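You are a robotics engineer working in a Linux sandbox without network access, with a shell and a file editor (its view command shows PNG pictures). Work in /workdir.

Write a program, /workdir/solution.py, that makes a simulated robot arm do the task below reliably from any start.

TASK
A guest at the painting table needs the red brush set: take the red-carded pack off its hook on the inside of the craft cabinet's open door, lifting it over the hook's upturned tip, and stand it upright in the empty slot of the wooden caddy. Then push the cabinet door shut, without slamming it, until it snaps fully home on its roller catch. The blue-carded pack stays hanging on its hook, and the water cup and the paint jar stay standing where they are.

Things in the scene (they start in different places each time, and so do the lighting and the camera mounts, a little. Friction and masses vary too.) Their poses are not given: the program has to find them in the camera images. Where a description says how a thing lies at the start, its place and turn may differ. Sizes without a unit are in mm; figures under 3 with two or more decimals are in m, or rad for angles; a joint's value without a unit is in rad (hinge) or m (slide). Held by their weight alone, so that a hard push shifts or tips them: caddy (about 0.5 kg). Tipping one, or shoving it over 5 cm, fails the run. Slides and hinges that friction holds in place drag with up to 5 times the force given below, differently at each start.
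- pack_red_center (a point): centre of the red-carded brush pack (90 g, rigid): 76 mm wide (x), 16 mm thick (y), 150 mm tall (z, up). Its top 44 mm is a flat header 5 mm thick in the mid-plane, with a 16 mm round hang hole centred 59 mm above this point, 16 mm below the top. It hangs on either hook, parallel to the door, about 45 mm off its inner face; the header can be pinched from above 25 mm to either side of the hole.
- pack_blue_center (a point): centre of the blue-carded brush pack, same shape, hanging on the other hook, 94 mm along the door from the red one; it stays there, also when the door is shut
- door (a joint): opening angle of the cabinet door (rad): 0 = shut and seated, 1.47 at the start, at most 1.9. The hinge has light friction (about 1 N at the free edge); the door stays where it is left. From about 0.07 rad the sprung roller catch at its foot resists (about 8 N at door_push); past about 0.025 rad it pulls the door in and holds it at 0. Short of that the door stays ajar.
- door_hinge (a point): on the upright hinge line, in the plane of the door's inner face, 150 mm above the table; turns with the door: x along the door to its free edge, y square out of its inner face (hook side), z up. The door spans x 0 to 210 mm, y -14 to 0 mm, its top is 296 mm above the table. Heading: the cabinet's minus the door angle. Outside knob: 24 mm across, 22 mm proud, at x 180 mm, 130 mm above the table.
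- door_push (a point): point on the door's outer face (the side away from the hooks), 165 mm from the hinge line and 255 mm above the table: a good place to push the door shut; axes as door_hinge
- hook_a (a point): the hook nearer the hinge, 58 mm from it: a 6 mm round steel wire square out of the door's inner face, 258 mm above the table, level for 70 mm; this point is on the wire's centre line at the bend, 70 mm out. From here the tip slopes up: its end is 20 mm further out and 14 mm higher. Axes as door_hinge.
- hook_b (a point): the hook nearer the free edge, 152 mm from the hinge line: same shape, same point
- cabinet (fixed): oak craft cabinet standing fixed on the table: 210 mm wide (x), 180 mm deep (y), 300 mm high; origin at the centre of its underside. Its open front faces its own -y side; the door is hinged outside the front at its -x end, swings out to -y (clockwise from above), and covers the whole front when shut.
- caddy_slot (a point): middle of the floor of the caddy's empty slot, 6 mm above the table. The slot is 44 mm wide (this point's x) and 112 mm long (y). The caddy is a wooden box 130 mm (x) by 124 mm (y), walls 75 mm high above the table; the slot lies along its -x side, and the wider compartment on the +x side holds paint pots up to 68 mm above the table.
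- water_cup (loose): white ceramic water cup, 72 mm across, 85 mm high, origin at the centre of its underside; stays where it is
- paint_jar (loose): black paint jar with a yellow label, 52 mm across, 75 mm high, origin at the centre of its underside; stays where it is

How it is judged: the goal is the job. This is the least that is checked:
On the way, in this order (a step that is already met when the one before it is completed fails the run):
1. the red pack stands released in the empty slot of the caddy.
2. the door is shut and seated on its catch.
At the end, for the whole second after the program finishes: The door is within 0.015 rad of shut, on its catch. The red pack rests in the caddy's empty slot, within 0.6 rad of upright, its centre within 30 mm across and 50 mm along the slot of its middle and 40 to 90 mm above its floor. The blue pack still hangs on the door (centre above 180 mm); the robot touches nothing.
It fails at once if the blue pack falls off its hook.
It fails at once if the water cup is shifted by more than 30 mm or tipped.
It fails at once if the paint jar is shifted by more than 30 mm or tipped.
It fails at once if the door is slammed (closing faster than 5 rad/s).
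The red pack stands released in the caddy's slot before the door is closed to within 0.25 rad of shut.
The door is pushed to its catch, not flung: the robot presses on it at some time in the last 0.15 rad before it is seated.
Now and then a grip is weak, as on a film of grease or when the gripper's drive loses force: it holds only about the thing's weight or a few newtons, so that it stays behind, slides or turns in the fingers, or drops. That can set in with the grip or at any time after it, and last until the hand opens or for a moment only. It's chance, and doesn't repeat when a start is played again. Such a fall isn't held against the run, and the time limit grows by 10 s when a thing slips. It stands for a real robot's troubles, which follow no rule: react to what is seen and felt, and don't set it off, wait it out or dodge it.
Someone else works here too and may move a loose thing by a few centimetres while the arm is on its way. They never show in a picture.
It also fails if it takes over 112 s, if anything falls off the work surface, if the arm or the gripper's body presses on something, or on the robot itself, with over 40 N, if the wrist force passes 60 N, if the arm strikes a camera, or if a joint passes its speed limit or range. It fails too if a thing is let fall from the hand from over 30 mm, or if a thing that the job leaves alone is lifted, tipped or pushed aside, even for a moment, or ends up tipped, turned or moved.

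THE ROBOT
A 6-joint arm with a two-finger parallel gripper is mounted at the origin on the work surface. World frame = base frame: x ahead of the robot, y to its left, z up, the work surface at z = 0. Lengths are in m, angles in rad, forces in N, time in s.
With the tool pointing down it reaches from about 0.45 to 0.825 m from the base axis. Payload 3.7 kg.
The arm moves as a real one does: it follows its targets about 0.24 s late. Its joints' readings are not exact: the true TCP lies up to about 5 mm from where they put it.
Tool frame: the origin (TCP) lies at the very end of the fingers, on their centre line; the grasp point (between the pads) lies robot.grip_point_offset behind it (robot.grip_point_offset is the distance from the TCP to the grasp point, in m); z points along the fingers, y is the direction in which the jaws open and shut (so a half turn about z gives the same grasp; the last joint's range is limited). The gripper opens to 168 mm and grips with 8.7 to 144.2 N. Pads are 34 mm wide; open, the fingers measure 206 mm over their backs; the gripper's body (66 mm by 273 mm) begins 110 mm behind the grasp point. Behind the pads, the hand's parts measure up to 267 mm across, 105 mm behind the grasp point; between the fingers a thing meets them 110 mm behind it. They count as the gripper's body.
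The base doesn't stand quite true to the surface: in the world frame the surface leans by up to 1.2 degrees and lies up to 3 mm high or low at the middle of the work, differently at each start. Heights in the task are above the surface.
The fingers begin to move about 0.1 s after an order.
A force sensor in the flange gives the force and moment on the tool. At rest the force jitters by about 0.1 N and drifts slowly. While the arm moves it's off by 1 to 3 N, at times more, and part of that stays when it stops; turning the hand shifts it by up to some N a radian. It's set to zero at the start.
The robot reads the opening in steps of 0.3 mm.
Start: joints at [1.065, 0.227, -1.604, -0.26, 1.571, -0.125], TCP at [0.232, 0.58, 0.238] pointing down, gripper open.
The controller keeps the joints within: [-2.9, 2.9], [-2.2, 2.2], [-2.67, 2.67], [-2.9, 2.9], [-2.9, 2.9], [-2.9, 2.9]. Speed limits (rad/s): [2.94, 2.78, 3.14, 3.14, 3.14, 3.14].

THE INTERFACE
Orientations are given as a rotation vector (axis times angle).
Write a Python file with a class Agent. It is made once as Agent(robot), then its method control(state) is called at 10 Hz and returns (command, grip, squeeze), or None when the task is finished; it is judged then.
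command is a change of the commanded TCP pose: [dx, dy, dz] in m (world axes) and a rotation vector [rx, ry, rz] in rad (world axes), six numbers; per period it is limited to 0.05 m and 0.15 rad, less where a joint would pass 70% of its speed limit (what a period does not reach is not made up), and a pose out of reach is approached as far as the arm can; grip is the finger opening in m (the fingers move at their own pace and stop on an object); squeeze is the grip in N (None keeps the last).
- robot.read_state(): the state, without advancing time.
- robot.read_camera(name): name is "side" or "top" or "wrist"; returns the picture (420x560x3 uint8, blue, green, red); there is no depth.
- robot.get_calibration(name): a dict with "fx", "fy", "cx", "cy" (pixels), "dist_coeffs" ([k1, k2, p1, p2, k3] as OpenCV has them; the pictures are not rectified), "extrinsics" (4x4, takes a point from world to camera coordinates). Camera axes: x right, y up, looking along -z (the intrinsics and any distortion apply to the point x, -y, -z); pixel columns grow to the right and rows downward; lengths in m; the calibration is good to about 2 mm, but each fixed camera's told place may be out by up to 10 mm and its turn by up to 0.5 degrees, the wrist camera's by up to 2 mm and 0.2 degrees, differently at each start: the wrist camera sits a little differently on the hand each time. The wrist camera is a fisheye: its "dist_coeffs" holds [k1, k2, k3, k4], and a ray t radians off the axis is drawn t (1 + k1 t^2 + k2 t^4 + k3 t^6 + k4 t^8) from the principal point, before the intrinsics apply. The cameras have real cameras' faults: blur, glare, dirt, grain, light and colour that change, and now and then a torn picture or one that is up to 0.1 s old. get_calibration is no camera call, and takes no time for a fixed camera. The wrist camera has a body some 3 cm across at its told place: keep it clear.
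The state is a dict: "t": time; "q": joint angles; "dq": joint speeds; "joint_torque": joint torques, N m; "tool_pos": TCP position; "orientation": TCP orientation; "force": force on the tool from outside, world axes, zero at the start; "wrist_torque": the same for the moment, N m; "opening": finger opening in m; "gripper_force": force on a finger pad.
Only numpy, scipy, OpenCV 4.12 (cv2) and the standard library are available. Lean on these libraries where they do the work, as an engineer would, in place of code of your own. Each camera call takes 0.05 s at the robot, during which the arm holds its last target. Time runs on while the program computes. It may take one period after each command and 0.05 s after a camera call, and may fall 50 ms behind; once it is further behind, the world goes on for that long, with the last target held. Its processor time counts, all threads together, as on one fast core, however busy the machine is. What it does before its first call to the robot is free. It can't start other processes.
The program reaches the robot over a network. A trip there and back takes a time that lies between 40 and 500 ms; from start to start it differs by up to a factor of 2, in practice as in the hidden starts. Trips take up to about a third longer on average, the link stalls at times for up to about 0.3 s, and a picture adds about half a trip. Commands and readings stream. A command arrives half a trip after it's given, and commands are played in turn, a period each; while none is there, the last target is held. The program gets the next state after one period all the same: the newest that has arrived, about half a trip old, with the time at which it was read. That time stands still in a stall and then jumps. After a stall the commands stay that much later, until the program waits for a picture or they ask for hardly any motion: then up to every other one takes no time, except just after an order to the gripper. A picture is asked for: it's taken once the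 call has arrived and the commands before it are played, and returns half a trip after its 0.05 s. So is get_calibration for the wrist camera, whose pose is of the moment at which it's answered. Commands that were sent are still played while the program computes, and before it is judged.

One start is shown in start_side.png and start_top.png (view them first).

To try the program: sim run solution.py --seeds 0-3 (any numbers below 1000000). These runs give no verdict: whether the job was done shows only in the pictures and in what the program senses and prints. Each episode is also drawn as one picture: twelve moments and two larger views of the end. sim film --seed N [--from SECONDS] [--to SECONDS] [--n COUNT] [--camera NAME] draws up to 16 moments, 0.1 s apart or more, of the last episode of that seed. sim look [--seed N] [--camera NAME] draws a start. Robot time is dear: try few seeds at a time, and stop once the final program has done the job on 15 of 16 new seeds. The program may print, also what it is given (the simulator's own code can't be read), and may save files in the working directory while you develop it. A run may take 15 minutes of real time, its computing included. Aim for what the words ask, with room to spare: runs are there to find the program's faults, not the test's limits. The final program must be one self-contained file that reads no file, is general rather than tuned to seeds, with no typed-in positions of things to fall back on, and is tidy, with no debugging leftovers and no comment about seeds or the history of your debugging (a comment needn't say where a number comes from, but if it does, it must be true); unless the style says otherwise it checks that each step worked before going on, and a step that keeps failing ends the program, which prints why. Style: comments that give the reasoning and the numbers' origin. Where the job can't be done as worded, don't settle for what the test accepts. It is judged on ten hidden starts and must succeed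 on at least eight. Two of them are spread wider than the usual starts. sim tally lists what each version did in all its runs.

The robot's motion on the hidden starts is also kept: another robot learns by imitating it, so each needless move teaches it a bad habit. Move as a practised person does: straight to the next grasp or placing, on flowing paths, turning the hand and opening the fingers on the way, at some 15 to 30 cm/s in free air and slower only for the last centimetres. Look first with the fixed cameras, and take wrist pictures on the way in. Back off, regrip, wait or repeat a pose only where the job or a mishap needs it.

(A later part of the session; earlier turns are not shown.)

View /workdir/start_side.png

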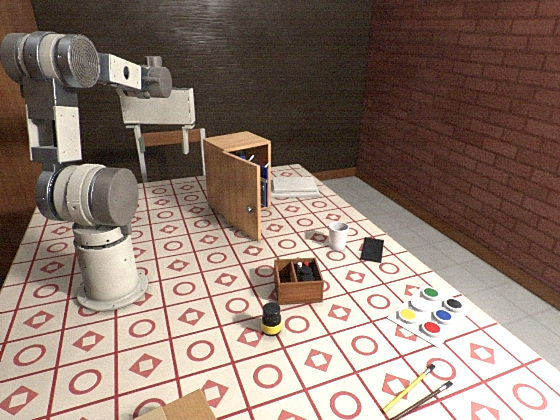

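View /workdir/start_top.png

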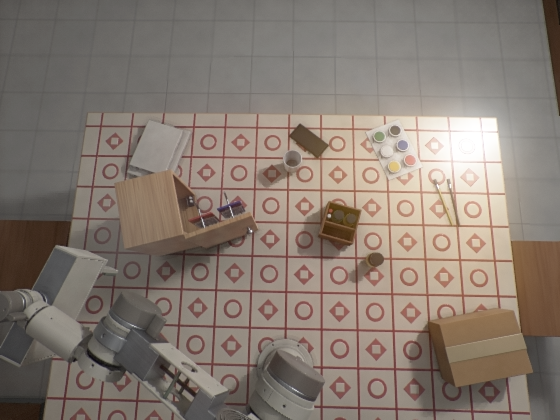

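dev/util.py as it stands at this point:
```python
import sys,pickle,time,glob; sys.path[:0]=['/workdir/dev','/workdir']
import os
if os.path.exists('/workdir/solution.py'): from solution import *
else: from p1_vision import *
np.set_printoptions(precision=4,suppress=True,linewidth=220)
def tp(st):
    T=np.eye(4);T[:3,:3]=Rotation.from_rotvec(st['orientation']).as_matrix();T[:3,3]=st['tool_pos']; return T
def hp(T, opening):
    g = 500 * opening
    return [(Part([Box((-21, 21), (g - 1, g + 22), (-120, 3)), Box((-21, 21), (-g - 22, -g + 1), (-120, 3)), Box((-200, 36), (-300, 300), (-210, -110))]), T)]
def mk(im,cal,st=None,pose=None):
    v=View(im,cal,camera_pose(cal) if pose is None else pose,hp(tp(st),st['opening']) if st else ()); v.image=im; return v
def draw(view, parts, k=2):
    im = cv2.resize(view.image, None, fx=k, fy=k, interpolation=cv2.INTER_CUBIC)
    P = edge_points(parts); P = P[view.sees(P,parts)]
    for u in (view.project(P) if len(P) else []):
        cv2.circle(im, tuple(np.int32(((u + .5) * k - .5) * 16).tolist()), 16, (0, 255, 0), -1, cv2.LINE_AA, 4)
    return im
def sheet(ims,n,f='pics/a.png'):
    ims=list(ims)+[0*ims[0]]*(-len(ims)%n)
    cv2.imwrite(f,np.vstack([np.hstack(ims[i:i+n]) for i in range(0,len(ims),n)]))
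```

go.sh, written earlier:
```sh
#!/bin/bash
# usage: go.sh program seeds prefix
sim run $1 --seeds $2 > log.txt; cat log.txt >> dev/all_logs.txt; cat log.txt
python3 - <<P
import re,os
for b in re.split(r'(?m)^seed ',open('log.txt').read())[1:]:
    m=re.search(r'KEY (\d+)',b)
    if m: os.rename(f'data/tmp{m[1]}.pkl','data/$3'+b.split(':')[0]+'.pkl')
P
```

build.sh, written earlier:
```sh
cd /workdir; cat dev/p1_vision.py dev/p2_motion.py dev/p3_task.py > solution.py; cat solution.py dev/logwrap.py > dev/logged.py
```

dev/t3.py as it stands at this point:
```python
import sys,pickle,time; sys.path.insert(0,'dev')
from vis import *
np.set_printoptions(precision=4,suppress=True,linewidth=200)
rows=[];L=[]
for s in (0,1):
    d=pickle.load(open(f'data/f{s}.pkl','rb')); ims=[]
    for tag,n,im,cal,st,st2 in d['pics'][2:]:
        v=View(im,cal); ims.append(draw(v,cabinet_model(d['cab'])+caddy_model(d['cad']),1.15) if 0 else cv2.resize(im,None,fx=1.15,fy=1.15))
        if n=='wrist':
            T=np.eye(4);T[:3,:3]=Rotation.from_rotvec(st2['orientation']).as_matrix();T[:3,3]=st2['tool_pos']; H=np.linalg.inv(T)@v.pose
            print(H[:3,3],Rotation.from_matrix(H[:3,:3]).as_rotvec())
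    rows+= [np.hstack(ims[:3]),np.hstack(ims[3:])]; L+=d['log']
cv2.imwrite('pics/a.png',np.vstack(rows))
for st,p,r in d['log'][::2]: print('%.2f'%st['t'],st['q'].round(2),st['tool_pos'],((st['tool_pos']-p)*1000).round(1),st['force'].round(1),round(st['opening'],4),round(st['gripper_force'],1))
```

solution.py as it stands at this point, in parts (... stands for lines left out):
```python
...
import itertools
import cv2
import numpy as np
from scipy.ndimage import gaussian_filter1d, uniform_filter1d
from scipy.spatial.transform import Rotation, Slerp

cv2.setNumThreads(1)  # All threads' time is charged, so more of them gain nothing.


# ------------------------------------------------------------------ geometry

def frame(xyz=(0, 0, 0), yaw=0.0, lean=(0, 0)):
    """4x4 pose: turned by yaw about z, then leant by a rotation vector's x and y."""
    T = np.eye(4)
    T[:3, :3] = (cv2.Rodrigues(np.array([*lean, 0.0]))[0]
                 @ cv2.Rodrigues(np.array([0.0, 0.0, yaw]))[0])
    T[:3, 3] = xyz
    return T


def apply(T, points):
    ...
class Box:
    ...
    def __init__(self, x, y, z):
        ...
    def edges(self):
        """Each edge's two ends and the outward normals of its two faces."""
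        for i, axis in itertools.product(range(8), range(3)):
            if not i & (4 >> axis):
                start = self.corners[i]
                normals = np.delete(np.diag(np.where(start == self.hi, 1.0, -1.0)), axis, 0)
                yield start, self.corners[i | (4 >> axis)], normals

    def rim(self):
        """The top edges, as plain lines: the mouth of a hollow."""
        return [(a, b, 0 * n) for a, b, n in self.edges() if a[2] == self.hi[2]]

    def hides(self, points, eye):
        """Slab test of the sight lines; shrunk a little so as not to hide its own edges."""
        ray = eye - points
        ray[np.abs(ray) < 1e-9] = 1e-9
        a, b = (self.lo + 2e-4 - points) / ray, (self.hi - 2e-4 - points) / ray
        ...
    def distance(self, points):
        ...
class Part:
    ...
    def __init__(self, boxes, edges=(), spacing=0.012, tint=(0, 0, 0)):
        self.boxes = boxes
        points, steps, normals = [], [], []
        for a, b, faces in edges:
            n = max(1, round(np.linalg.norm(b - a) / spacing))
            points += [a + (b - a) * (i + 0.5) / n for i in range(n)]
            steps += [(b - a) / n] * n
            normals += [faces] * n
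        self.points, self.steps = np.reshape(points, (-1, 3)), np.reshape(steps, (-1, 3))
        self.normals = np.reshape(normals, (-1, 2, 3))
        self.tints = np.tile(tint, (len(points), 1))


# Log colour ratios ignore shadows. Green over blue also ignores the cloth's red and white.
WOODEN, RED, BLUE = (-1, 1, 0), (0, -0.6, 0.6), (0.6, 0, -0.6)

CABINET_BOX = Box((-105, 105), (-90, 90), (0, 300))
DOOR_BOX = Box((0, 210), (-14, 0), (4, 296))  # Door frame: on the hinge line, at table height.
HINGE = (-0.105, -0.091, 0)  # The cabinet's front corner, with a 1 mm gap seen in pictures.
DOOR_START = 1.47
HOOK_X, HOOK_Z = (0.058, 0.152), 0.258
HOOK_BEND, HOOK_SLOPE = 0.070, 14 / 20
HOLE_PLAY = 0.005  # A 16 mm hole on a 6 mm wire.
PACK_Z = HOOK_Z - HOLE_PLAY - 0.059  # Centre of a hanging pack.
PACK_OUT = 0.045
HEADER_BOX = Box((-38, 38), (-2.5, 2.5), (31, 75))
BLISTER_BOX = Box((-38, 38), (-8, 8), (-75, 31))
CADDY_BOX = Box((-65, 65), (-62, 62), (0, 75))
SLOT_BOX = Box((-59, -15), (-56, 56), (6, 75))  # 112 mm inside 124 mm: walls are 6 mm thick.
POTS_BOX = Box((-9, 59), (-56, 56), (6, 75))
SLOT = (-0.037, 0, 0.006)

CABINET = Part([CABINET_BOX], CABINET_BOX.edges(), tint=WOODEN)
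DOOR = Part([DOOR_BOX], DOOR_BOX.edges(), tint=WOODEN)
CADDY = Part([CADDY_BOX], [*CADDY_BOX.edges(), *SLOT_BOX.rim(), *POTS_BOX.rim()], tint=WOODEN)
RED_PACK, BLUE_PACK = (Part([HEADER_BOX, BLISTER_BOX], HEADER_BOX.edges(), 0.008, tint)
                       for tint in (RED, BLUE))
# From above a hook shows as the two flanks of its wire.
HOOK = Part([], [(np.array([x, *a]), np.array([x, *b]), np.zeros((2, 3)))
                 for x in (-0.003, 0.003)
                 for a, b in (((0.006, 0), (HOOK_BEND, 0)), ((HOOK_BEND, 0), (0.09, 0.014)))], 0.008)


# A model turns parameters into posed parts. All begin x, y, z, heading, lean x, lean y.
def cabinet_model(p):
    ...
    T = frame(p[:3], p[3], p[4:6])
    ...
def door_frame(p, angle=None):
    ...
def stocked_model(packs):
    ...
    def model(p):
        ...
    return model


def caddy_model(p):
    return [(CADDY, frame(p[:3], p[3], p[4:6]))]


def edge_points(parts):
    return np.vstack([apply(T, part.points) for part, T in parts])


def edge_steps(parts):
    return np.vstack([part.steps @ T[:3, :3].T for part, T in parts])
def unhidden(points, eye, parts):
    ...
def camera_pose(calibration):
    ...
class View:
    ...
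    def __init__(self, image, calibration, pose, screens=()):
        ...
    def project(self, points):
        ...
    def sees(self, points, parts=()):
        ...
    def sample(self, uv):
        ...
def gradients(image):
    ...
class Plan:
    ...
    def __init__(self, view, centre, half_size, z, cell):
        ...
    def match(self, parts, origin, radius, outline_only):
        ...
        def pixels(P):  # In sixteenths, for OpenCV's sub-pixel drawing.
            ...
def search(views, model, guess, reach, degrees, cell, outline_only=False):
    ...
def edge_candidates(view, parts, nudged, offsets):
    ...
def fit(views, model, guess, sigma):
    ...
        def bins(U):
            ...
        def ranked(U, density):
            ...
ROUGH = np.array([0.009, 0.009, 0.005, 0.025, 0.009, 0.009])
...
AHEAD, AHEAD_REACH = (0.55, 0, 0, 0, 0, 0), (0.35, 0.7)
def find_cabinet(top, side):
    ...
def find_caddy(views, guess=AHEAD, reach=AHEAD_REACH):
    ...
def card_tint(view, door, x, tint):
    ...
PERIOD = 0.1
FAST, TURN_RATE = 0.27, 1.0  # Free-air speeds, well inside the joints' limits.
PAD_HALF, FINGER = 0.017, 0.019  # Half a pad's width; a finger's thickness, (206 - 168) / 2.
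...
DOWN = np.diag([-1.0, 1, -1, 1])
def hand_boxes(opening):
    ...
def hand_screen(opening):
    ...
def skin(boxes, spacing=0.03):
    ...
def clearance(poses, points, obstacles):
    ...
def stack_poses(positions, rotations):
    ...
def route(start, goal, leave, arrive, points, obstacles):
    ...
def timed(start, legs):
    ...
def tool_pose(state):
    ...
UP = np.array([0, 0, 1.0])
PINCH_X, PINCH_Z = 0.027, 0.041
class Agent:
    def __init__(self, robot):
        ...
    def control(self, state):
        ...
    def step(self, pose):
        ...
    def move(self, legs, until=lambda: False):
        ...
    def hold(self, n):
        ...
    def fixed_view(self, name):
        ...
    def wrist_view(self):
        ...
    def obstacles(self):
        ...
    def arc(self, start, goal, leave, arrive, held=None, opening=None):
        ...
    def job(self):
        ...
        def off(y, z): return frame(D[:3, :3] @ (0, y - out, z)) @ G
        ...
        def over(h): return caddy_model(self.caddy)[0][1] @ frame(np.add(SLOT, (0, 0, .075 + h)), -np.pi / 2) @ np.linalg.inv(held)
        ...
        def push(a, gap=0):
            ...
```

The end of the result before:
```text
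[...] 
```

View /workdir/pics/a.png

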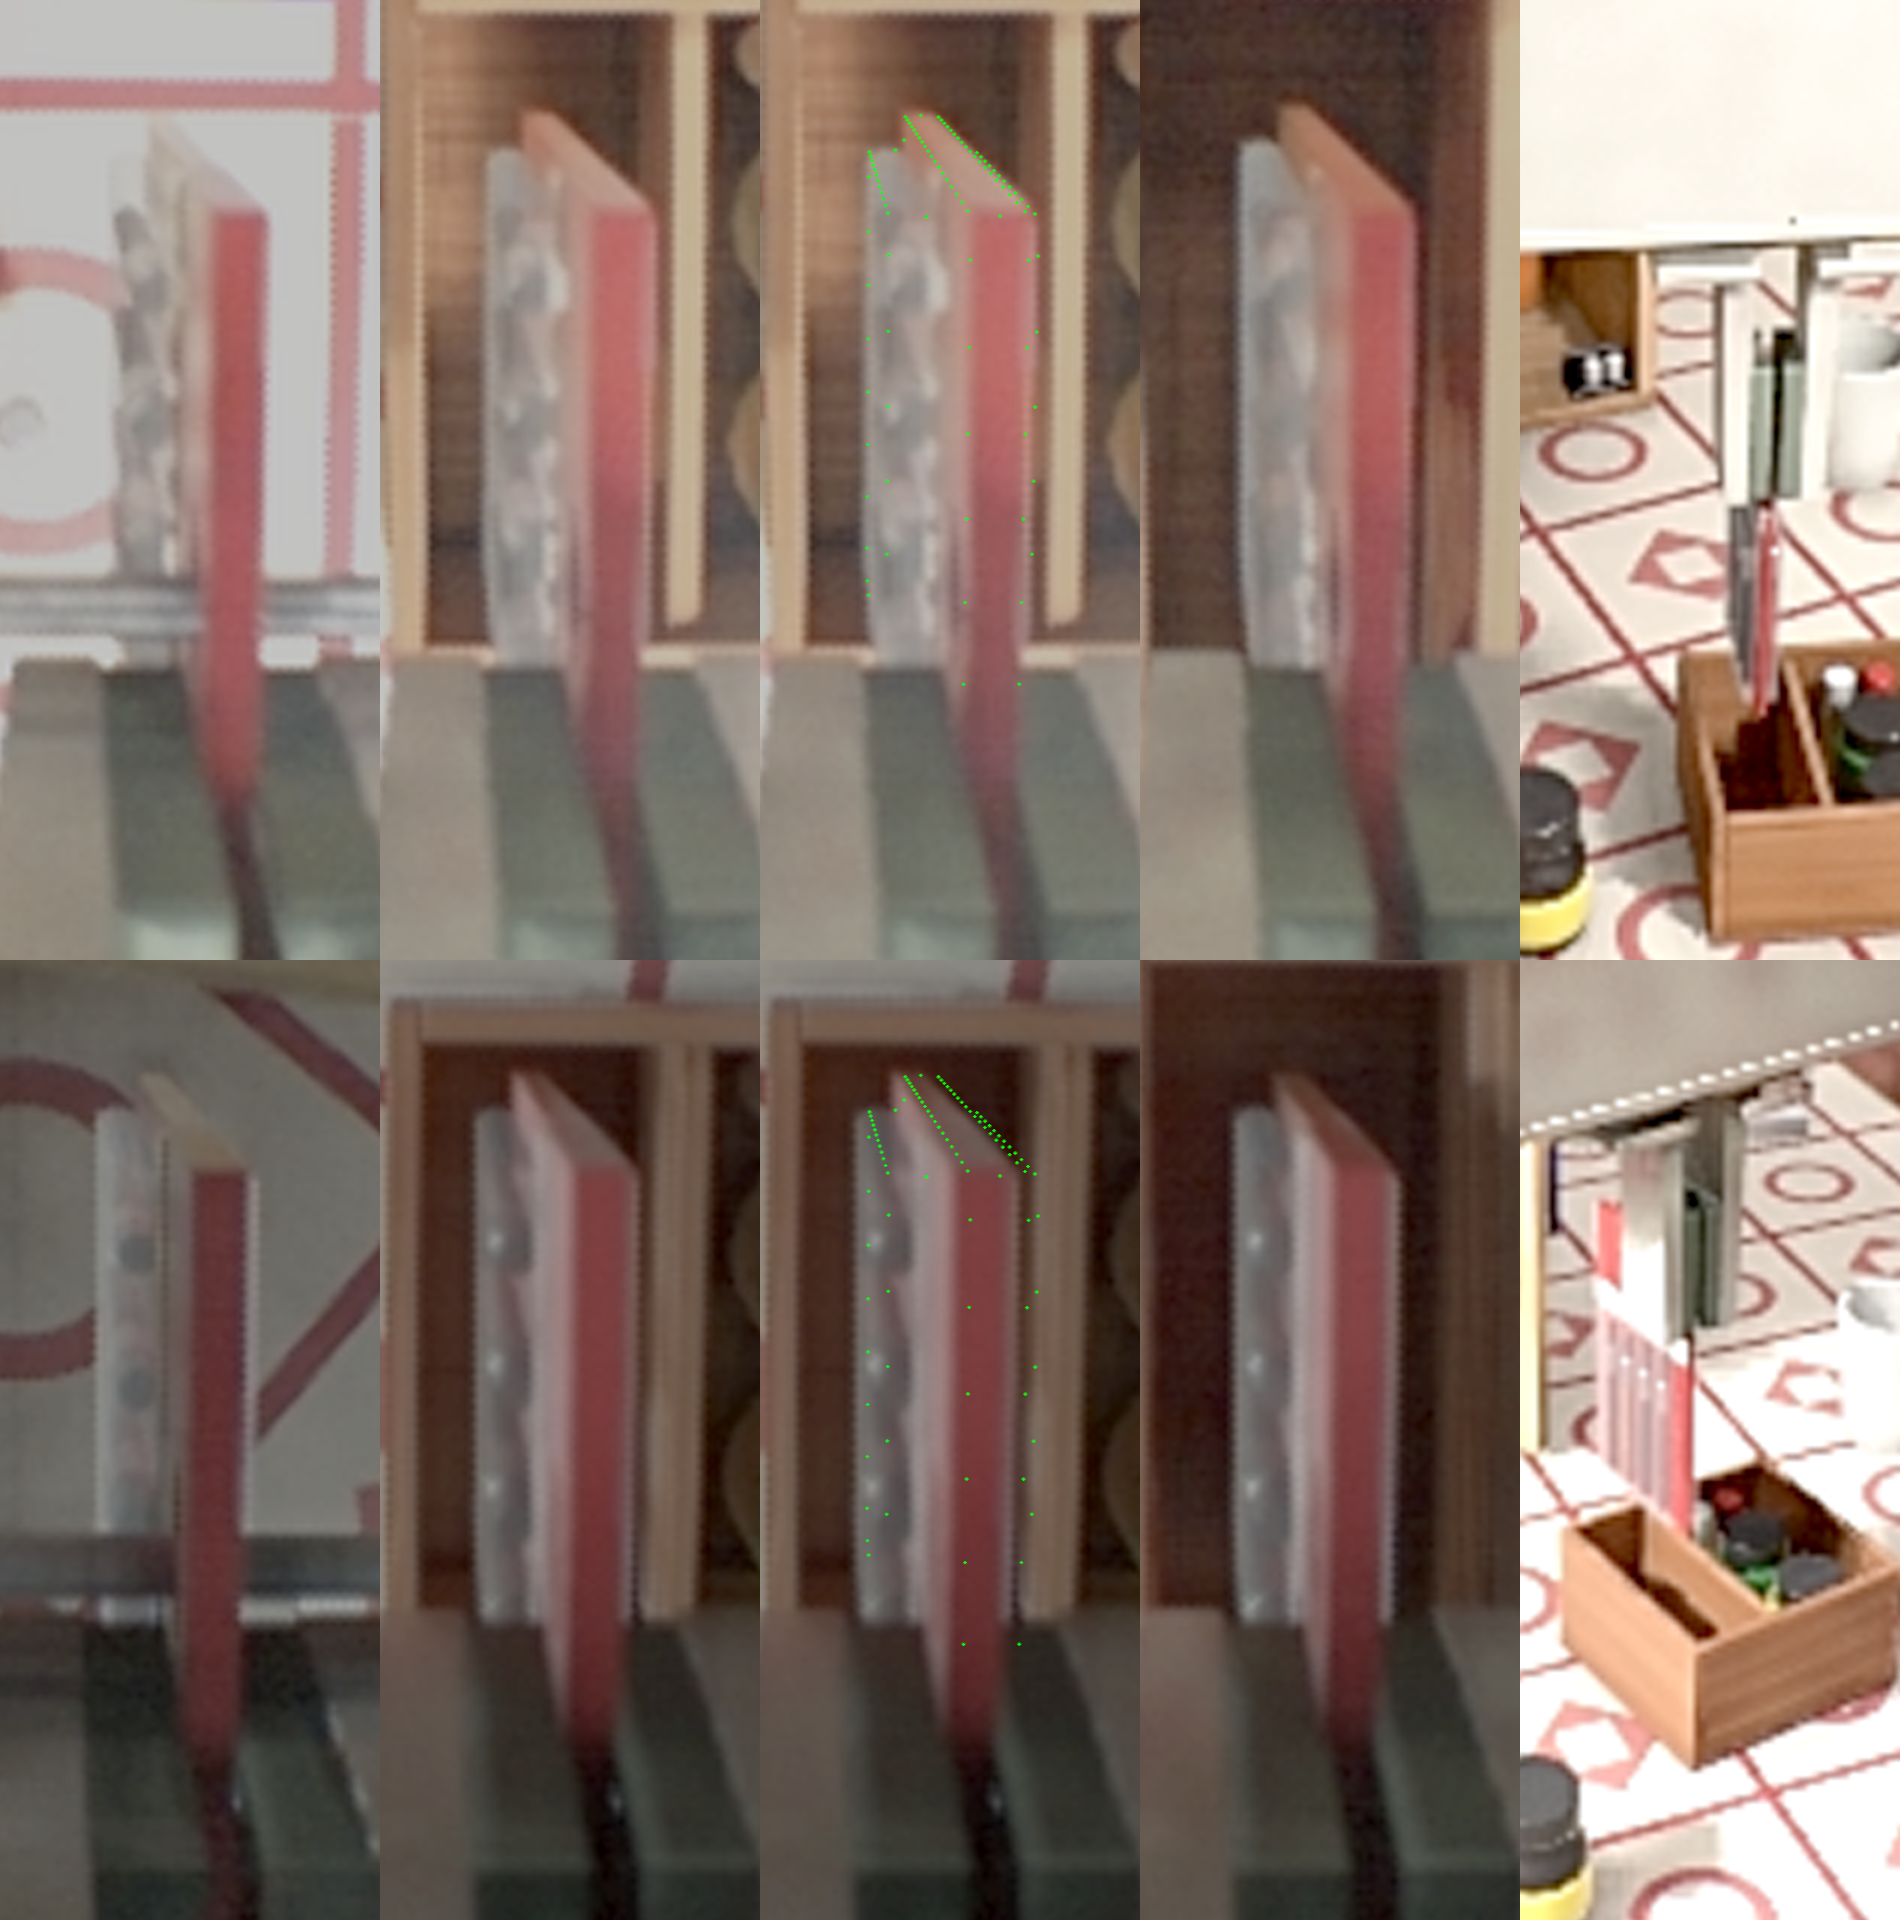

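```bash
cd /workdir; cat > dev/t6.py <<'E'
from util import *
import solution as S
# board thickness / hinge calibration from all wrist views of the open door
for th in (8,10,12,14,16):
  for hy in (-.0905,-.092):
    S.HINGE=(-.105,hy,0)
    m=Box((-105+th,105-th),(-90,0),(th,300-th))
    S.CABINET=Part([CABINET_BOX],[*CABINET_BOX.edges(),*[(a,b,0*n) for a,b,n in m.edges() if b[1]==m.lo[1]]],tint=WOODEN)
    o=[]
    for s in (0,1):
        d=pickle.load(open(f'data/f{s}.pkl','rb')); M=stocked_model((BLUE_PACK,RED_PACK)[::1-2*s])
        for tag,n,im,cal,st,st2 in d['pics'][2:]:
            if n=='wrist' and tag!='caddy':
                p,q=fit([mk(im,cal,st2)],M,np.r_[d['cab'],.045,.045],np.r_[ROUGH,.02,.004,.004]); o.append((q,p[6]))
    print(th,hy,np.array(o).T.ravel())
E
export OPENBLAS_NUM_THREADS=1; python3 dev/t6.py
```

```text
8 -0.0905 [0.3491 0.3395 0.3555 0.3187 0.3571 0.4155 1.459  1.4724 1.4802 1.4368 1.4739 1.4717]
8 -0.092 [0.2983 0.3365 0.3318 0.3178 0.3511 0.4281 1.447  1.464  1.4717 1.4355 1.4676 1.4654]
10 -0.0905 [0.354  0.3293 0.3536 0.3219 0.3852 0.4216 1.4576 1.4707 1.4715 1.4393 1.4759 1.4683]
10 -0.092 [0.3003 0.3242 0.3413 0.3006 0.3823 0.428  1.4473 1.4634 1.4639 1.4426 1.468  1.4622]
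12 -0.0905 [0.3532 0.3566 0.3523 0.3883 0.4039 0.4326 1.4577 1.469  1.4656 1.4551 1.4706 1.4676]
12 -0.092 [0.2799 0.3484 0.3454 0.3684 0.3818 0.4324 1.4465 1.4607 1.4568 1.4412 1.4545 1.4568]
14 -0.0905 [0.3434 0.3636 0.3489 0.4083 0.4026 0.4256 1.4583 1.4653 1.4649 1.457  1.4702 1.4665]
14 -0.092 [0.3003 0.3602 0.3399 0.3704 0.3942 0.4306 1.4466 1.458  1.457  1.454  1.4648 1.4576]
16 -0.0905 [0.3532 0.3548 0.3471 0.3975 0.3848 0.4095 1.4561 1.4664 1.4889 1.4524 1.4707 1.4621]
16 -0.092 [0.3023 0.3652 0.356  0.3742 0.3724 0.4186 1.448  1.4584 1.481  1.4526 1.4646 1.4591]
```

```bash
cd /workdir; python3 - <<'E'
s=open('dev/p1_vision.py').read()
s=s.replace('''    def rim(self):
        """The top edges, as plain lines: the mouth of a hollow."""
        return [(a, b, 0 * n) for a, b, n in self.edges() if a[2] == self.hi[2]]
''','''    def mouth(self, normal):
        """The edges of one face as plain lines, for a box that is a hollow."""
        return [(a, b, 0 * n) for a, b, n in self.edges() if (n @ normal).max() > 0]
''')
s=s.replace('''HINGE = (-0.105, -0.091, 0)  # The cabinet's front corner, with a 1 mm gap seen in pictures.''','''HINGE = (-0.105, -0.090, 0)  # The cabinet's front corner.''')
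s=s.replace('''DOOR_BOX = Box(''','''CABINET_INSIDE = Box((-93, 93), (-90, 78), (12, 288))  # Boards about 12 mm thick in pictures.
DOOR_BOX = Box(''')
s=s.replace('''BLISTER_BOX = Box((-38, 38), (-8, 8), (-75, 31))''','''BODY_BOX = Box((-38, 38), (-8, 8), (-75, 31))
# In pictures a pack is a full-length card with a clear blister a little smaller than the body.
CARD_BOX = Box((-38, 38), (-2.5, 2.5), (-75, 75))
BLISTER_BOX = Box((-33, 33), (-8, 8), (-70, 28))''')
s=s.replace('''CABINET = Part([CABINET_BOX], CABINET_BOX.edges(), tint=WOODEN)''','''CABINET = Part([CABINET_BOX], [*CABINET_BOX.edges(), *CABINET_INSIDE.mouth((0, -1, 0))], tint=WOODEN)''')
s=s.replace('*SLOT_BOX.rim(), *POTS_BOX.rim()','*SLOT_BOX.mouth(UP), *POTS_BOX.mouth(UP)')
s=s.replace('''# From above a hook''','''WHOLE_PACK = Part([CARD_BOX, BLISTER_BOX], CARD_BOX.edges(), 0.012, RED)
BLISTER = Part([], [(a, b, 0 * n) for a, b, n in BLISTER_BOX.edges()])
# From above a hook''')
s=s.replace('''def frame(xyz''','''UP = np.array([0.0, 0.0, 1.0])


def frame(xyz''')
s=s.replace('''def edge_points(parts):''','''def pack_parts(pose):
    return [(WHOLE_PACK, pose), (BLISTER, pose)]


def edge_points(parts):''')
open('dev/p1_vision.py','w').write(s)
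E
cat > dev/p3_task.py <<'E'

# ------------------------------------------------------------------- the job

# The pinch, in the pack's frame. It is on the side towards the door's free edge, as the cabinet
# is in the way on the other. At 27 mm the pads clear the wire by 7 mm and the next pack by 12 mm;
# the fingertips stop 9 mm short of the thick body.
PINCH = frame((0.027, 0, 0.040)) @ DOWN
# Leaves about 10 mm to each side of the header, and as much between a finger's back and the door.
NARROW = 0.026
SQUEEZE = 30.0  # Ample for 90 g held off centre, yet a snagged pack gives way in the fingers.
HOVER = 0.11  # Of the pack's foot over the slot's floor: 41 mm over the rim, 31 mm over the cup.
TRIES = 3


class Failure(Exception):
    """A step keeps failing."""


def in_hand(p):
    """The pinched pack in the tool frame, after sliding by x, y, z and turning between the pads."""
    pads = frame((0, 0, -0.015))
    return frame(p[:3]) @ pads @ frame(lean=(0, p[3])) @ np.linalg.inv(PINCH @ pads)


class Agent:
    """Each step of the job is a generator that yields one command a period."""

    def __init__(self, robot):
        self.robot = robot
        self.state = robot.read_state()
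        self.target, self.grip = tool_pose(self.state), self.state["opening"]
        # Asked once, at rest; from then on the camera's pose follows from the tool's.
        self.lens = robot.get_calibration("wrist")
        self.mount = np.linalg.inv(self.target) @ camera_pose(self.lens)
        self.cabinet = self.caddy = None  # Model parameters.
        self.red = None  # Index of the red pack's hook.
        self.held = None  # The pack's pose in the tool frame, while it is in the hand.
        self.steps = self.job()

    def control(self, state):
        self.state = state
        try:
            return next(self.steps, None)
        except Failure as reason:
            print("Stopped:", reason)
            return None

    def job(self):
        self.survey()
        for _ in range(TRIES):
            legs = yield from self.pinch_on_hook()
            if (yield from self.deliver(legs)):
                break
            yield from self.hold(5)
            self.wrist_view(), self.fixed_view("top"), self.fixed_view("side")
            raise Failure("lost")
        yield from self.shut_door()
        print("Done: the red pack stands in the caddy and the door is shut.")

    # Moving and looking

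    def command(self, pose):
        shift = pose[:3, 3] - self.target[:3, 3]
        turn = Rotation.from_matrix(pose[:3, :3] @ self.target[:3, :3].T).as_rotvec()
        self.target = pose
        return np.r_[shift, turn], self.grip, SQUEEZE

    def move(self, legs, until=lambda: False):
        """Follow the legs; False if until cut the move short."""
        for pose in timed(self.target, legs):
            if until():
                return False
            yield self.command(pose)
        return True

    def hold(self, periods):
        for _ in range(periods):
            yield self.command(self.target)

    def obstacles(self):
        (_, cabinet), (_, door) = cabinet_model(self.cabinet)
        blue = 1 - self.red
        return [(CABINET_BOX, cabinet), (DOOR_BOX, door), (CADDY_BOX, caddy_model(self.caddy)[0][1]),
                (Box((168, 192), (-36, -14), (118, 142)), door),  # The knob.
                (Box((-38, 38), (-8, 8), (-75, 75)), door @ frame((HOOK_X[blue], PACK_OUT, PACK_Z))),
                *[(Box((-3, 3), (0, 93), (-3, 17)), door @ frame((x, 0, HOOK_Z))) for x in HOOK_X]]

    def arc(self, goal, leave=UP, arrive=UP, start=None):
        """Legs of a clear, flowing path to the goal, for the hand and what it holds."""
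        points = skin(hand_boxes(self.grip) + hand_boxes(self.state["opening"])[:2])
        if self.held is not None:
            points = np.vstack([points, apply(self.held, skin([HEADER_BOX, BODY_BOX]))])
        poses = route(self.target if start is None else start, goal, leave, arrive, points, self.obstacles())
        if poses is None:
            raise Failure("there is no clear path for the hand")
        return [(pose, FAST) for pose in poses]

    def fixed_view(self, name):
        calibration = self.robot.get_calibration(name)
        return View(self.robot.read_camera(name), calibration, camera_pose(calibration))

    def wrist_view(self):
        image = self.robot.read_camera("wrist")
        self.state = self.robot.read_state()
        tool = tool_pose(self.state)
        return View(image, self.lens, tool @ self.mount, [(hand_screen(self.state["opening"]), tool)])

    def hand_empty(self):
        return self.state["opening"] < 0.003  # The header alone keeps the jaws 5 mm apart.

    def red_hook(self, view):
        door = door_frame(self.cabinet)
        return int(np.argmax([card_tint(view, door, x, RED)[0] - card_tint(view, door, x, BLUE)[0]
                              for x in HOOK_X]))

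    def stocked(self):
        return stocked_model((BLUE_PACK, RED_PACK) if self.red else (RED_PACK, BLUE_PACK))

    # The steps

    def survey(self):
        """Find the cabinet, the caddy and the red pack's hook with the fixed cameras."""
        for _ in range(TRIES):
            top, side = self.fixed_view("top"), self.fixed_view("side")
            cabinet_score, cabinet = find_cabinet(top, side)
            self.cabinet = np.r_[cabinet, PACK_OUT, PACK_OUT]
            self.red = self.red_hook(top)
            top.screens = side.screens = cabinet_model(cabinet)  # Its corners look like the caddy's.
            caddy_score, self.caddy = find_caddy([top, side])
            if min(cabinet_score, caddy_score) > 0.35:  # True matches scored about 0.5 or more.
                return
        raise Failure("the fixed cameras do not show the cabinet and the caddy")

    def pinch_on_hook(self):
        """Pinch the red pack's header; returns the legs that take it off its hook."""
        self.grip = NARROW
        for _ in range(TRIES):
            door, x = door_frame(self.cabinet), HOOK_X[self.red]
            # Fingertips 30 mm over the door; not so far along it that the cabinet leaves the picture.
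            yield from self.move(self.arc(door @ frame((min(x, 0.135), PACK_OUT, PACK_Z + 0.092)) @ PINCH))
            yield from self.hold(4)  # The arm is still catching up, and the picture needs its pose.
            if not self.sight_hook():
                continue
            door, out = door_frame(self.cabinet), self.cabinet[7 + self.red]
            self.grip = min(NARROW, max(0.012, 2 * (out - FINGER - 0.006)))  # If it hangs close in.
            above, near, pinch = (door @ frame((x, out, PACK_Z + z)) @ PINCH for z in (0.066, 0.006, 0))
            rest = self.state["force"][2]
            if (yield from self.move([(above, 0.12), (near, 0.12), (pinch, 0.04)],
                                     lambda: self.state["force"][2] - rest > 12)):
                yield from self.hold(2)
                self.grip = 0.0
                yield from self.hold(3)
                view = self.wrist_view()
                if 0.003 < self.state["opening"] < 0.008 and self.state["gripper_force"] > SQUEEZE / 2:
                    return self.way_off_hook(view)
            print("The pinch did not take; trying again.")
            self.grip = NARROW
            yield from self.hold(3)
            yield from self.move([(above, 0.12)])
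        raise Failure("the red pack could not be pinched on its hook")

    def sight_hook(self):
        """Refine the door and the red pack from just above; False if that is the wrong hook."""
        for _ in range(TRIES):
            view = self.wrist_view()
            p, support = fit([view], self.stocked(), self.cabinet, [*ROUGH, 0.006, 0.004, 0.004])
            (red, out), (blue, _) = (card_tint(view, door_frame(p), HOOK_X[self.red], t) for t in (RED, BLUE))
            if support > 0.2 and max(red, blue) > 0.04:
                if red > blue and abs(out - p[7 + self.red]) > 0.005:  # Slid along its wire.
                    p[7 + self.red] = out
                self.cabinet, self.red = p, self.red if red > blue else 1 - self.red
                return red > blue
        raise Failure("the wrist camera does not show the red pack on its hook")

    def way_off_hook(self, view):
        """Legs that keep the hole centred on the wire: out, up the tip, and clear of the hooks.

        The tip leaves under 3 mm of play, so they start from where the closed jaws have put the pack.
        """
        tool = tool_pose(self.state)
        self.pinched, _ = fit([view], lambda p: pack_parts(tool @ in_hand(p)), np.zeros(4),
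                              (0.002, 0.0015, 0.002, 0.005))
        self.held = in_hand(self.pinched * (1, 0, 1, 0))
        p, _ = fit([view], self.stocked(), self.cabinet, [*ROUGH / 4, 0.004, 0.002, 0.002])
        axes, out = door_frame(self.cabinet)[:3, :3], p[7 + self.red]

        def at(y):
            rise = HOLE_PLAY + HOOK_SLOPE * max(0, y - HOOK_BEND)
            return frame(axes @ (0, y - out, rise)) @ self.target

        legs = [(at(min(out + 0.012, HOOK_BEND)), 0.05), (at(HOOK_BEND), 0.05), (at(0.1), 0.05),
                (at(0.12), 0.15)]
        return legs + self.arc(self.over_slot(HOVER), axes @ (0.7, 0.7, 0.1), axes @ (-0.5, 0.6, 0.6),
                               start=legs[-1][0])

    def over_slot(self, height):
        """The tool pose that has the pack upright, its foot this far above the slot's floor."""
        pack = caddy_model(self.caddy)[0][1] @ frame(np.add(SLOT, (0.075 + height) * UP))
        poses = [pack @ frame(yaw=yaw) @ np.linalg.inv(self.held) for yaw in (-np.pi / 2, np.pi / 2)]
        return max(poses, key=lambda T: np.trace(T[:3, :3].T @ self.target[:3, :3]))

    def sight_held(self, view):
        """Measure the pack in the fingers; True if it has moved there."""
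        tool = tool_pose(self.state)
        def model(p):
            return pack_parts(tool @ in_hand(p))
        _, unmoved = fit([view], model, self.pinched, (0.001, 0.0003, 0.001, 0.005))
        p, moved = max((fit([view], model, [*self.pinched[:3], turn], (0.004, 0.0003, 0.005, 0.05))
                        for turn in np.arange(-0.6, 0.25, 0.1)), key=lambda f: f[1])
        print('   held', round(unmoved, 2), round(moved, 2), p)
        return False

    def sight_caddy(self, view):
        score, p = find_caddy([view], self.caddy, 0.09)
        p, support = fit([view], caddy_model, p, ROUGH * (0.5, 0.5, 1, 1, 1, 1))
        if score < 0.35 or support < 0.25:
            return False
        self.caddy = p
        return True

    def deliver(self, legs):
        """Carry the pack along the legs and stand it in the slot; False if it was lost."""
        if not (yield from self.move(legs, self.hand_empty)):
            return False
        for _ in range(TRIES):
            yield from self.hold(3)
            view = self.wrist_view()
            if self.hand_empty():
                return False
            self.sight_held(view)
            view.screens += pack_parts(tool_pose(self.state) @ self.held)
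            if not self.sight_caddy(view):
                continue
            rest = self.state["force"][2]
            yield from self.move([(self.over_slot(0.09), 0.12), (self.over_slot(0.015), 0.13), (self.over_slot(0), 0.04)],
                                 lambda: self.state["force"][2] - rest > 8 or self.hand_empty())
            yield from self.hold(3)
            self.wrist_view()
            self.grip, self.held = NARROW, None
            yield from self.hold(3)
            self.wrist_view()
            return True
        raise Failure("the pack could not be lowered into the slot")

    def pushing(self, angle, gap=0.0):
        """The tool pose with one finger's corner this far from the outside of the door.

        The hand keeps its heading, and the door rolls round that corner without rubbing.
        At the end the wrist camera looks down on the door and the cabinet's front.
        """
        pose = door_frame(self.cabinet, np.pi / 2 - 0.05) @ DOWN
        pose[:3, 3] = apply(door_frame(self.cabinet, angle), (0.175, DOOR_BOX.lo[1] - gap, 0.25))
        return pose @ frame((-PAD_HALF, -self.grip / 2 - FINGER, 0))

    def shut_door(self):
        angle = self.cabinet[6]
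        clear = self.target @ frame((0, 0, -0.045))
        legs = [(clear, 0.15), *self.arc(self.pushing(angle, 0.03), UP, -door_frame(self.cabinet)[:3, 1], clear)]
        for attempt in range(TRIES):
            legs.append((self.pushing(angle), 0.1))
            legs += [(self.pushing(a), 0.16) for a in np.arange(0.12, angle, 0.06)[::-1]]
            legs += [(self.pushing(min(angle, 0.07)), 0.04), (self.pushing(0), 0.015),
                     (self.pushing(0, -0.007 - 0.002 * attempt), 0.005)]
            yield from self.move(legs, self.catch_watch(22 + 4 * attempt))
            yield from self.move([(frame(0.02 * UP) @ self.pushing(0, 0.04), 0.15)])
            yield from self.hold(3)
            view = self.wrist_view()
            self.cabinet[:7], support = fit([view], cabinet_model, [*self.cabinet[:6], 0.02], [*ROUGH / 2, 0.04])
            angle, legs = self.cabinet[6], []
            if angle < 0.015 and support > 0.15:
                return
            print(f"The door is still {angle:.3f} rad ajar; pushing again.")
        raise Failure("the door does not seat on its catch")

    def catch_watch(self, limit):
        """A test that turns true once the catch has resisted and let go, or the push passes limit."""
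        shut = self.pushing(0)
        inward, pushes = door_frame(self.cabinet, 0)[:3, 1], []
        rest = self.state["force"]

        def snapped():
            gap = (shut[:3, 3] - self.state["tool_pos"]) @ inward
            push = (rest - self.state["force"]) @ inward
            if gap < 0.035:
                pushes.append(push)
            if gap < 0.006 and len(pushes) > 3:
                drag, peak = np.median(pushes[:3]), max(pushes)
                if peak > drag + 3 and push < drag + 0.3 * (peak - drag):
                    return True
            return np.linalg.norm(rest - self.state["force"]) > limit
        return snapped
E
sh dev/build.sh; dev/go.sh dev/logged.py 2-9 a
```

```text
seed 2: stopped at 13.57 s: the force at the wrist passed 60 N (13.57 s, 0.75 s of it while the program computed)
  peaks (forces smoothed over 0.04 s; joint_speed as a share of its limit): {'wrist_N': 66.27, 'joint_speed': 0.25}; upsets: ['caddy was moved 19 mm at 13.4 s']
  printed:
       fit 1 cabinet_model [ 0.5384  0.2875  0.0019 -0.0207  0.0009 -0.0011  1.4759] 0.5
    KEY 1982433481
       fit 2 model [ 0.5376  0.2886  0.0064 -0.0243  0.0144 -0.0107  1.4725  0.0467  0.0464] 0.41
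       fit 3 <lambda> [-0.0002  0.0001  0.0003 -0.0002] 0.3
       fit 3 model [ 0.5377  0.2891  0.008  -0.0245  0.0151 -0.0092  1.4734  0.0461  0.0461] 0.39
       fit 4 model [0.0002 0.     0.0005 0.0004] 0.3
       fit 4 model [-0.0035  0.0003 -0.0077 -0.5605] 0.21
       fit 4 model [-0.0044  0.0004 -0.0084 -0.4464] 0.22
       fit 4 model [-0.0044  0.0004 -0.0072 -0.3752] 0.25
       fit 4 model [-0.0041  0.0003 -0.0061 -0.2637] 0.33
       fit 4 model [-0.0036  0.0002 -0.0038 -0.1964] 0.33
       fit 4 model [-0.0022  0.0001 -0.0015 -0.0959] 0.35
       fit 4 model [ 0.0013  0.0001  0.0018 -0.0108] 0.32
       fit 4 model [ 0.0021 -0.      0.0023  0.076 ] 0.25
       fit 4 model [-0.0007 -0.0002  0.004   0.183 ] 0.22
       held 0.3 0.35 [-0.0022  0.0001 -0.0015 -0.0959]
       fit 4 caddy_model [ 0.6492 -0.2647 -0.0015 -0.1165 -0.0033 -0.0056] 0.52
seed 3: ran (24.01 s, 0.68 s of it while the program computed)
  peaks (forces smoothed over 0.04 s; joint_speed as a share of its limit): {'wrist_N': 12.38, 'joint_speed': 0.25}; upsets: ['caddy was moved 25 mm at 11.0 s']
  printed:
       fit 1 cabinet_model [ 0.5714  0.2227 -0.0002  0.1857  0.0013 -0.0025  1.4759] 0.51
    KEY 1008620745
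       fit 2 model [ 0.5794  0.2297  0.0036  0.1811  0.0031 -0.0248  1.4727  0.0437  0.0458] 0.39
       fit 3 <lambda> [ 0.0004 -0.0002  0.0007 -0.0012] 0.35
       fit 3 model [ 0.5794  0.2309  0.0042  0.1795  0.0033 -0.0233  1.4742  0.0437  0.0457] 0.37
       fit 4 model [ 0.001  -0.0004  0.001  -0.0014] 0.35
       fit 4 model [ 0.0036  0.0003 -0.0026 -0.6073] 0.25
       fit 4 model [ 0.0027  0.0002 -0.0028 -0.4793] 0.25
       fit 4 model [ 0.0021  0.0001 -0.0037 -0.3632] 0.29
       fit 4 model [ 0.0019  0.0001 -0.002  -0.3336] 0.3
       fit 4 model [-0.0021 -0.0001  0.0001 -0.1813] 0.35
       fit 4 model [-0.0012 -0.0002  0.0015 -0.096 ] 0.36
       fit 4 model [ 0.0009 -0.0003  0.0032  0.0006] 0.32
       fit 4 model [-0.001  -0.0003  0.0027  0.0214] 0.32
       fit 4 model [-0.0033 -0.0005  0.0046  0.1341] 0.28
       held 0.35 0.36 [-0.0012 -0.0002  0.0015 -0.096 ]
       fit 4 caddy_model [ 0.5968 -0.2658  0.0002 -0.3584  0.0019 -0.0118] 0.46
       fit 7 cabinet_model [ 0.5793  0.2297  0.0032  0.1711  0.0034 -0.0248 -0.0067] 0.48
    Done: the red pack stands in the caddy and the door is shut.
seed 4: ran (27.82 s, 0.72 s of it while the program computed)
  peaks (forces smoothed over 0.04 s; joint_speed as a share of its limit): {'wrist_N': 36.21, 'joint_speed': 0.24}
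  printed:
       fit 1 cabinet_model [ 0.5844  0.2339 -0.0016 -0.0728  0.0004  0.002   1.4633] 0.46
    KEY 3775741045
       fit 2 model [ 0.5917  0.2338  0.0023 -0.074  -0.0051  0.0034  1.469   0.0461  0.0471] 0.46
       fit 3 <lambda> [-0.     -0.0004  0.0004 -0.004 ] 0.34
       fit 3 model [ 0.5909  0.2338  0.0036 -0.0759 -0.0068  0.0062  1.4688  0.0463  0.0471] 0.48
       fit 4 model [ 0.0003 -0.0005  0.0003 -0.0034] 0.26
       fit 4 model [-0.0031 -0.0002 -0.0061 -0.6087] 0.2
       fit 4 model [ 0.0029 -0.     -0.0095 -0.4191] 0.25
       fit 4 model [ 0.003  -0.0001 -0.0085 -0.3277] 0.25
       fit 4 model [ 0.003  -0.0001 -0.0082 -0.2902] 0.26
       fit 4 model [-0.0026 -0.0004 -0.0049 -0.1803] 0.3
       fit 4 model [-0.0014 -0.0004 -0.0039 -0.1115] 0.34
       fit 4 model [ 0.0006 -0.0005 -0.0013 -0.0034] 0.27
       fit 4 model [ 0.0006 -0.0006 -0.0026 -0.0051] 0.26
       fit 4 model [-0.0007 -0.0007 -0.0036  0.1645] 0.21
       held 0.26 0.34 [-0.0014 -0.0004 -0.0039 -0.1115]
       fit 4 caddy_model [ 0.5613 -0.3452  0.0037  0.1388 -0.0062 -0.0051] 0.56
       fit 7 cabinet_model [ 0.5916  0.2363  0.0031 -0.077  -0.0056  0.0031  0.0153] 0.39
    The door is still 0.015 rad ajar; pushing again.
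       fit 8 cabinet_model [ 0.5915  0.2366  0.0033 -0.0768 -0.005   0.003   0.0114] 0.41
    Done: the red pack stands in the caddy and the door is shut.
seed 5: ran (23.92 s, 0.77 s of it while the program computed)
  peaks (forces smoothed over 0.04 s; joint_speed as a share of its limit): {'wrist_N': 12.55, 'joint_speed': 0.27}
  printed:
       fit 1 cabinet_model [ 0.4975  0.276  -0.0005  0.1829  0.0013  0.0002  1.4709] 0.41
    KEY 3990504469
       fit 2 model [ 0.5014  0.2856  0.0068  0.1761  0.0202 -0.0054  1.4671  0.0487  0.0479] 0.38
       fit 3 <lambda> [-0.0001  0.0002  0.0005  0.0017] 0.33
       fit 3 model [ 0.5021  0.2861  0.0076  0.1758  0.02   -0.0049  1.4696  0.0483  0.0479] 0.35
       fit 4 model [-0.0002  0.0002  0.0005  0.0025] 0.31
       fit 4 model [-0.0035  0.0007 -0.0062 -0.62  ] 0.25
       fit 4 model [-0.005   0.0005 -0.0044 -0.4922] 0.23
       fit 4 model [-0.0054  0.0004 -0.0037 -0.386 ] 0.22
       fit 4 model [-0.0051  0.0005 -0.0038 -0.2968] 0.3
       fit 4 model [-0.0039  0.0004 -0.0027 -0.181 ] 0.33
       fit 4 model [-0.0027  0.0003 -0.0005 -0.1072] 0.32
       fit 4 model [0.0002 0.     0.0029 0.0284] 0.3
       fit 4 model [ 0.0001 -0.      0.0041  0.0852] 0.28
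       fit 4 model [ 0.0006 -0.0001  0.0049  0.1302] 0.26
       held 0.31 0.33 [-0.0039  0.0004 -0.0027 -0.181 ]
       fit 4 caddy_model [ 0.4934 -0.3067 -0.0053  0.0304 -0.0039 -0.0014] 0.51
       fit 7 cabinet_model [ 0.5013  0.286   0.0068  0.1687  0.0201 -0.0061 -0.008 ] 0.39
    Done: the red pack stands in the caddy and the door is shut.
seed 6: ran (22.81 s, 0.88 s of it while the program computed)
  peaks (forces smoothed over 0.04 s; joint_speed as a share of its limit): {'wrist_N': 39.54, 'joint_speed': 0.28}
  printed:
       fit 1 cabinet_model [0.5036 0.2642 0.0005 0.3065 0.0003 0.0026 1.4733] 0.45
    KEY 4046287205
       fit 2 model [0.5065 0.2664 0.0084 0.2953 0.0014 0.0132 1.4701 0.0429 0.0469] 0.36
       fit 3 <lambda> [ 0.0001 -0.      0.0017 -0.0035] 0.3
       fit 3 model [0.5069 0.2671 0.0098 0.2933 0.0024 0.0113 1.4702 0.0433 0.0474] 0.35
       fit 4 model [ 0.0008 -0.      0.0017 -0.0031] 0.3
       fit 4 model [ 0.0006 -0.0001 -0.0012 -0.57  ] 0.32
       fit 4 model [ 0.0013  0.0002 -0.0023 -0.456 ] 0.37
       fit 4 model [-0.0005  0.0002 -0.002  -0.3716] 0.34
       fit 4 model [-0.0006  0.0001 -0.0004 -0.2929] 0.33
       fit 4 model [-0.0003  0.      0.002  -0.2369] 0.37
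       fit 4 model [ 0.0013  0.0001  0.0036 -0.1103] 0.37
       fit 4 model [ 0.0031 -0.      0.005  -0.0237] 0.32
       fit 4 model [ 0.0003 -0.0001 -0.0004  0.1246] 0.25
       fit 4 model [-0.0008 -0.0003  0.0005  0.241 ] 0.25
       held 0.3 0.37 [ 0.0013  0.0001  0.0036 -0.1103]
       fit 4 caddy_model [ 0.4905 -0.1962  0.0049  0.0829  0.0017 -0.0032] 0.57
       fit 7 cabinet_model [0.5042 0.2673 0.0081 0.306  0.0006 0.0129 0.0129] 0.34
    Done: the red pack stands in the caddy and the door is shut.
seed 7: ran (22.62 s, 0.82 s of it while the program computed)
  peaks (forces smoothed over 0.04 s; joint_speed as a share of its limit): {'wrist_N': 13.65, 'joint_speed': 0.22}
  printed:
       fit 1 cabinet_model [ 0.6463  0.2482  0.0006 -0.2936  0.0008 -0.0012  1.4666] 0.47
    KEY 317096270
       fit 2 model [ 0.6529  0.2503  0.0072 -0.3067  0.0054 -0.0104  1.4684  0.045   0.0455] 0.44
       fit 3 <lambda> [ 0.0007 -0.0011  0.0009  0.0013] 0.31
       fit 3 model [ 0.6522  0.2509  0.008  -0.3024  0.0038 -0.0129  1.4689  0.0453  0.0455] 0.48
       fit 4 model [ 0.0009 -0.001   0.0007  0.0054] 0.35
       fit 4 model [-0.0041 -0.0011 -0.0036 -0.564 ] 0.2
       fit 4 model [-0.0048 -0.0008 -0.006  -0.4351] 0.22
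       fit 4 model [-0.0048 -0.0009 -0.0045 -0.3327] 0.24
       fit 4 model [-0.0042 -0.0009 -0.0032 -0.2502] 0.31
       fit 4 model [-0.003  -0.0009 -0.0049 -0.1649] 0.41
       fit 4 model [-0.002  -0.001  -0.0013 -0.0849] 0.44
       fit 4 model [ 0.0023 -0.0011  0.0001 -0.0002] 0.37
       fit 4 model [ 0.0034 -0.0012  0.001   0.1198] 0.27
       fit 4 model [ 0.0022 -0.0013  0.0016  0.2284] 0.26
       held 0.35 0.44 [-0.002  -0.001  -0.0013 -0.0849]
       fit 4 caddy_model [ 0.4545 -0.1472  0.0005 -0.1989  0.0045 -0.0017] 0.53
       fit 7 cabinet_model [ 0.6521  0.2521  0.0094 -0.3022  0.0077 -0.0114  0.0015] 0.4
    Done: the red pack stands in the caddy and the door is shut.
seed 8: ran (24.14 s, 0.83 s of it while the program computed)
  peaks (forces smoothed over 0.04 s; joint_speed as a share of its limit): {'wrist_N': 14.8, 'joint_speed': 0.29}; upsets: ['caddy was moved 16 mm at 13.5 s']
  printed:
       fit 1 cabinet_model [0.4756 0.3038 0.0001 0.1801 0.0009 0.0014 1.472 ] 0.46
    KEY 4092597128
       fit 2 model [ 0.4785  0.3097  0.0041  0.1766  0.0009 -0.0022  1.4708  0.0457  0.0438] 0.39
       fit 3 <lambda> [ 0.0003 -0.0011  0.0003 -0.0031] 0.26
       fit 3 model [0.4786 0.3105 0.0051 0.1737 0.0009 0.0001 1.4732 0.0452 0.0433] 0.38
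       fit 4 model [ 0.0004 -0.0011  0.0003 -0.0036] 0.38
       fit 4 model [ 0.0046 -0.0012 -0.005  -0.5671] 0.22
       fit 4 model [ 0.0043 -0.0008 -0.0055 -0.4308] 0.28
       fit 4 model [ 0.0042 -0.0008 -0.0065 -0.3391] 0.32
       fit 4 model [ 0.0023 -0.0008 -0.0056 -0.2664] 0.33
       fit 4 model [-0.0035 -0.0009 -0.0036 -0.1776] 0.45
       fit 4 model [-0.0014 -0.0011 -0.0014 -0.076 ] 0.39
       fit 4 model [-0.0001 -0.0011  0.0004 -0.0003] 0.38
       fit 4 model [ 0.0032 -0.0012  0.0019  0.1056] 0.25
       fit 4 model [-0.0006 -0.0013 -0.0006  0.1683] 0.25
       held 0.38 0.45 [-0.0035 -0.0009 -0.0036 -0.1776]
       fit 4 caddy_model [ 0.6105 -0.2748  0.0031  0.2847  0.0055 -0.0025] 0.56
       fit 7 cabinet_model [ 0.4773  0.3123  0.0034  0.1722  0.0009 -0.002   0.0133] 0.36
    Done: the red pack stands in the caddy and the door is shut.
seed 9: stopped at 14.98 s: the force at the wrist passed 60 N (14.98 s, 0.83 s of it while the program computed)
  peaks (forces smoothed over 0.04 s; joint_speed as a share of its limit): {'wrist_N': 66.61, 'joint_speed': 0.26}; upsets: ['caddy was moved 22 mm at 14.8 s']
  printed:
       fit 1 cabinet_model [ 0.6078  0.28   -0.001   0.3723 -0.      0.001   1.4534] 0.46
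    KEY 1703620296
       fit 2 model [ 0.6017  0.2776  0.0015  0.3717 -0.0035  0.0082  1.4665  0.0455  0.047 ] 0.37
       fit 3 <lambda> [ 0.      0.0004  0.0012 -0.    ] 0.3
       fit 3 model [ 0.602   0.2785  0.0022  0.3705 -0.0039  0.0105  1.473   0.0448  0.0479] 0.31
       fit 4 model [-0.      0.0004  0.0011 -0.001 ] 0.28
       fit 4 model [-0.0035  0.0008 -0.0063 -0.6014] 0.18
       fit 4 model [ 0.0011  0.0007 -0.0051 -0.4391] 0.18
       fit 4 model [-0.0045  0.0007 -0.0058 -0.3229] 0.31
       fit 4 model [-0.0041  0.0007 -0.0066 -0.2508] 0.34
       fit 4 model [-0.0031  0.0005 -0.0033 -0.1622] 0.35
       fit 4 model [-0.0024  0.0004 -0.0014 -0.1107] 0.33
       fit 4 model [ 0.      0.0003 -0.0004 -0.0011] 0.28
       fit 4 model [0.0024 0.0002 0.0003 0.0834] 0.24
       fit 4 model [0.0009 0.0001 0.0013 0.1142] 0.25
       held 0.28 0.35 [-0.0031  0.0005 -0.0033 -0.1622]
       fit 4 caddy_model [ 0.4929 -0.3602  0.0047 -0.1602 -0.0098 -0.0025] 0.51
seed 2 drawn, picture: /workdir/pics/film_36_2.png
seed 3 drawn, picture: /workdir/pics/film_36_3.png
seed 4 drawn, picture: /workdir/pics/film_36_4.png
seed 5 drawn, picture: /workdir/pics/film_36_5.png
seed 6 drawn, picture: /workdir/pics/film_36_6.png
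seed 7 drawn, picture: /workdir/pics/film_36_7.png
seed 8 drawn, picture: /workdir/pics/film_36_8.png
seed 9 drawn, picture: /workdir/pics/film_36_9.png
8 run
```

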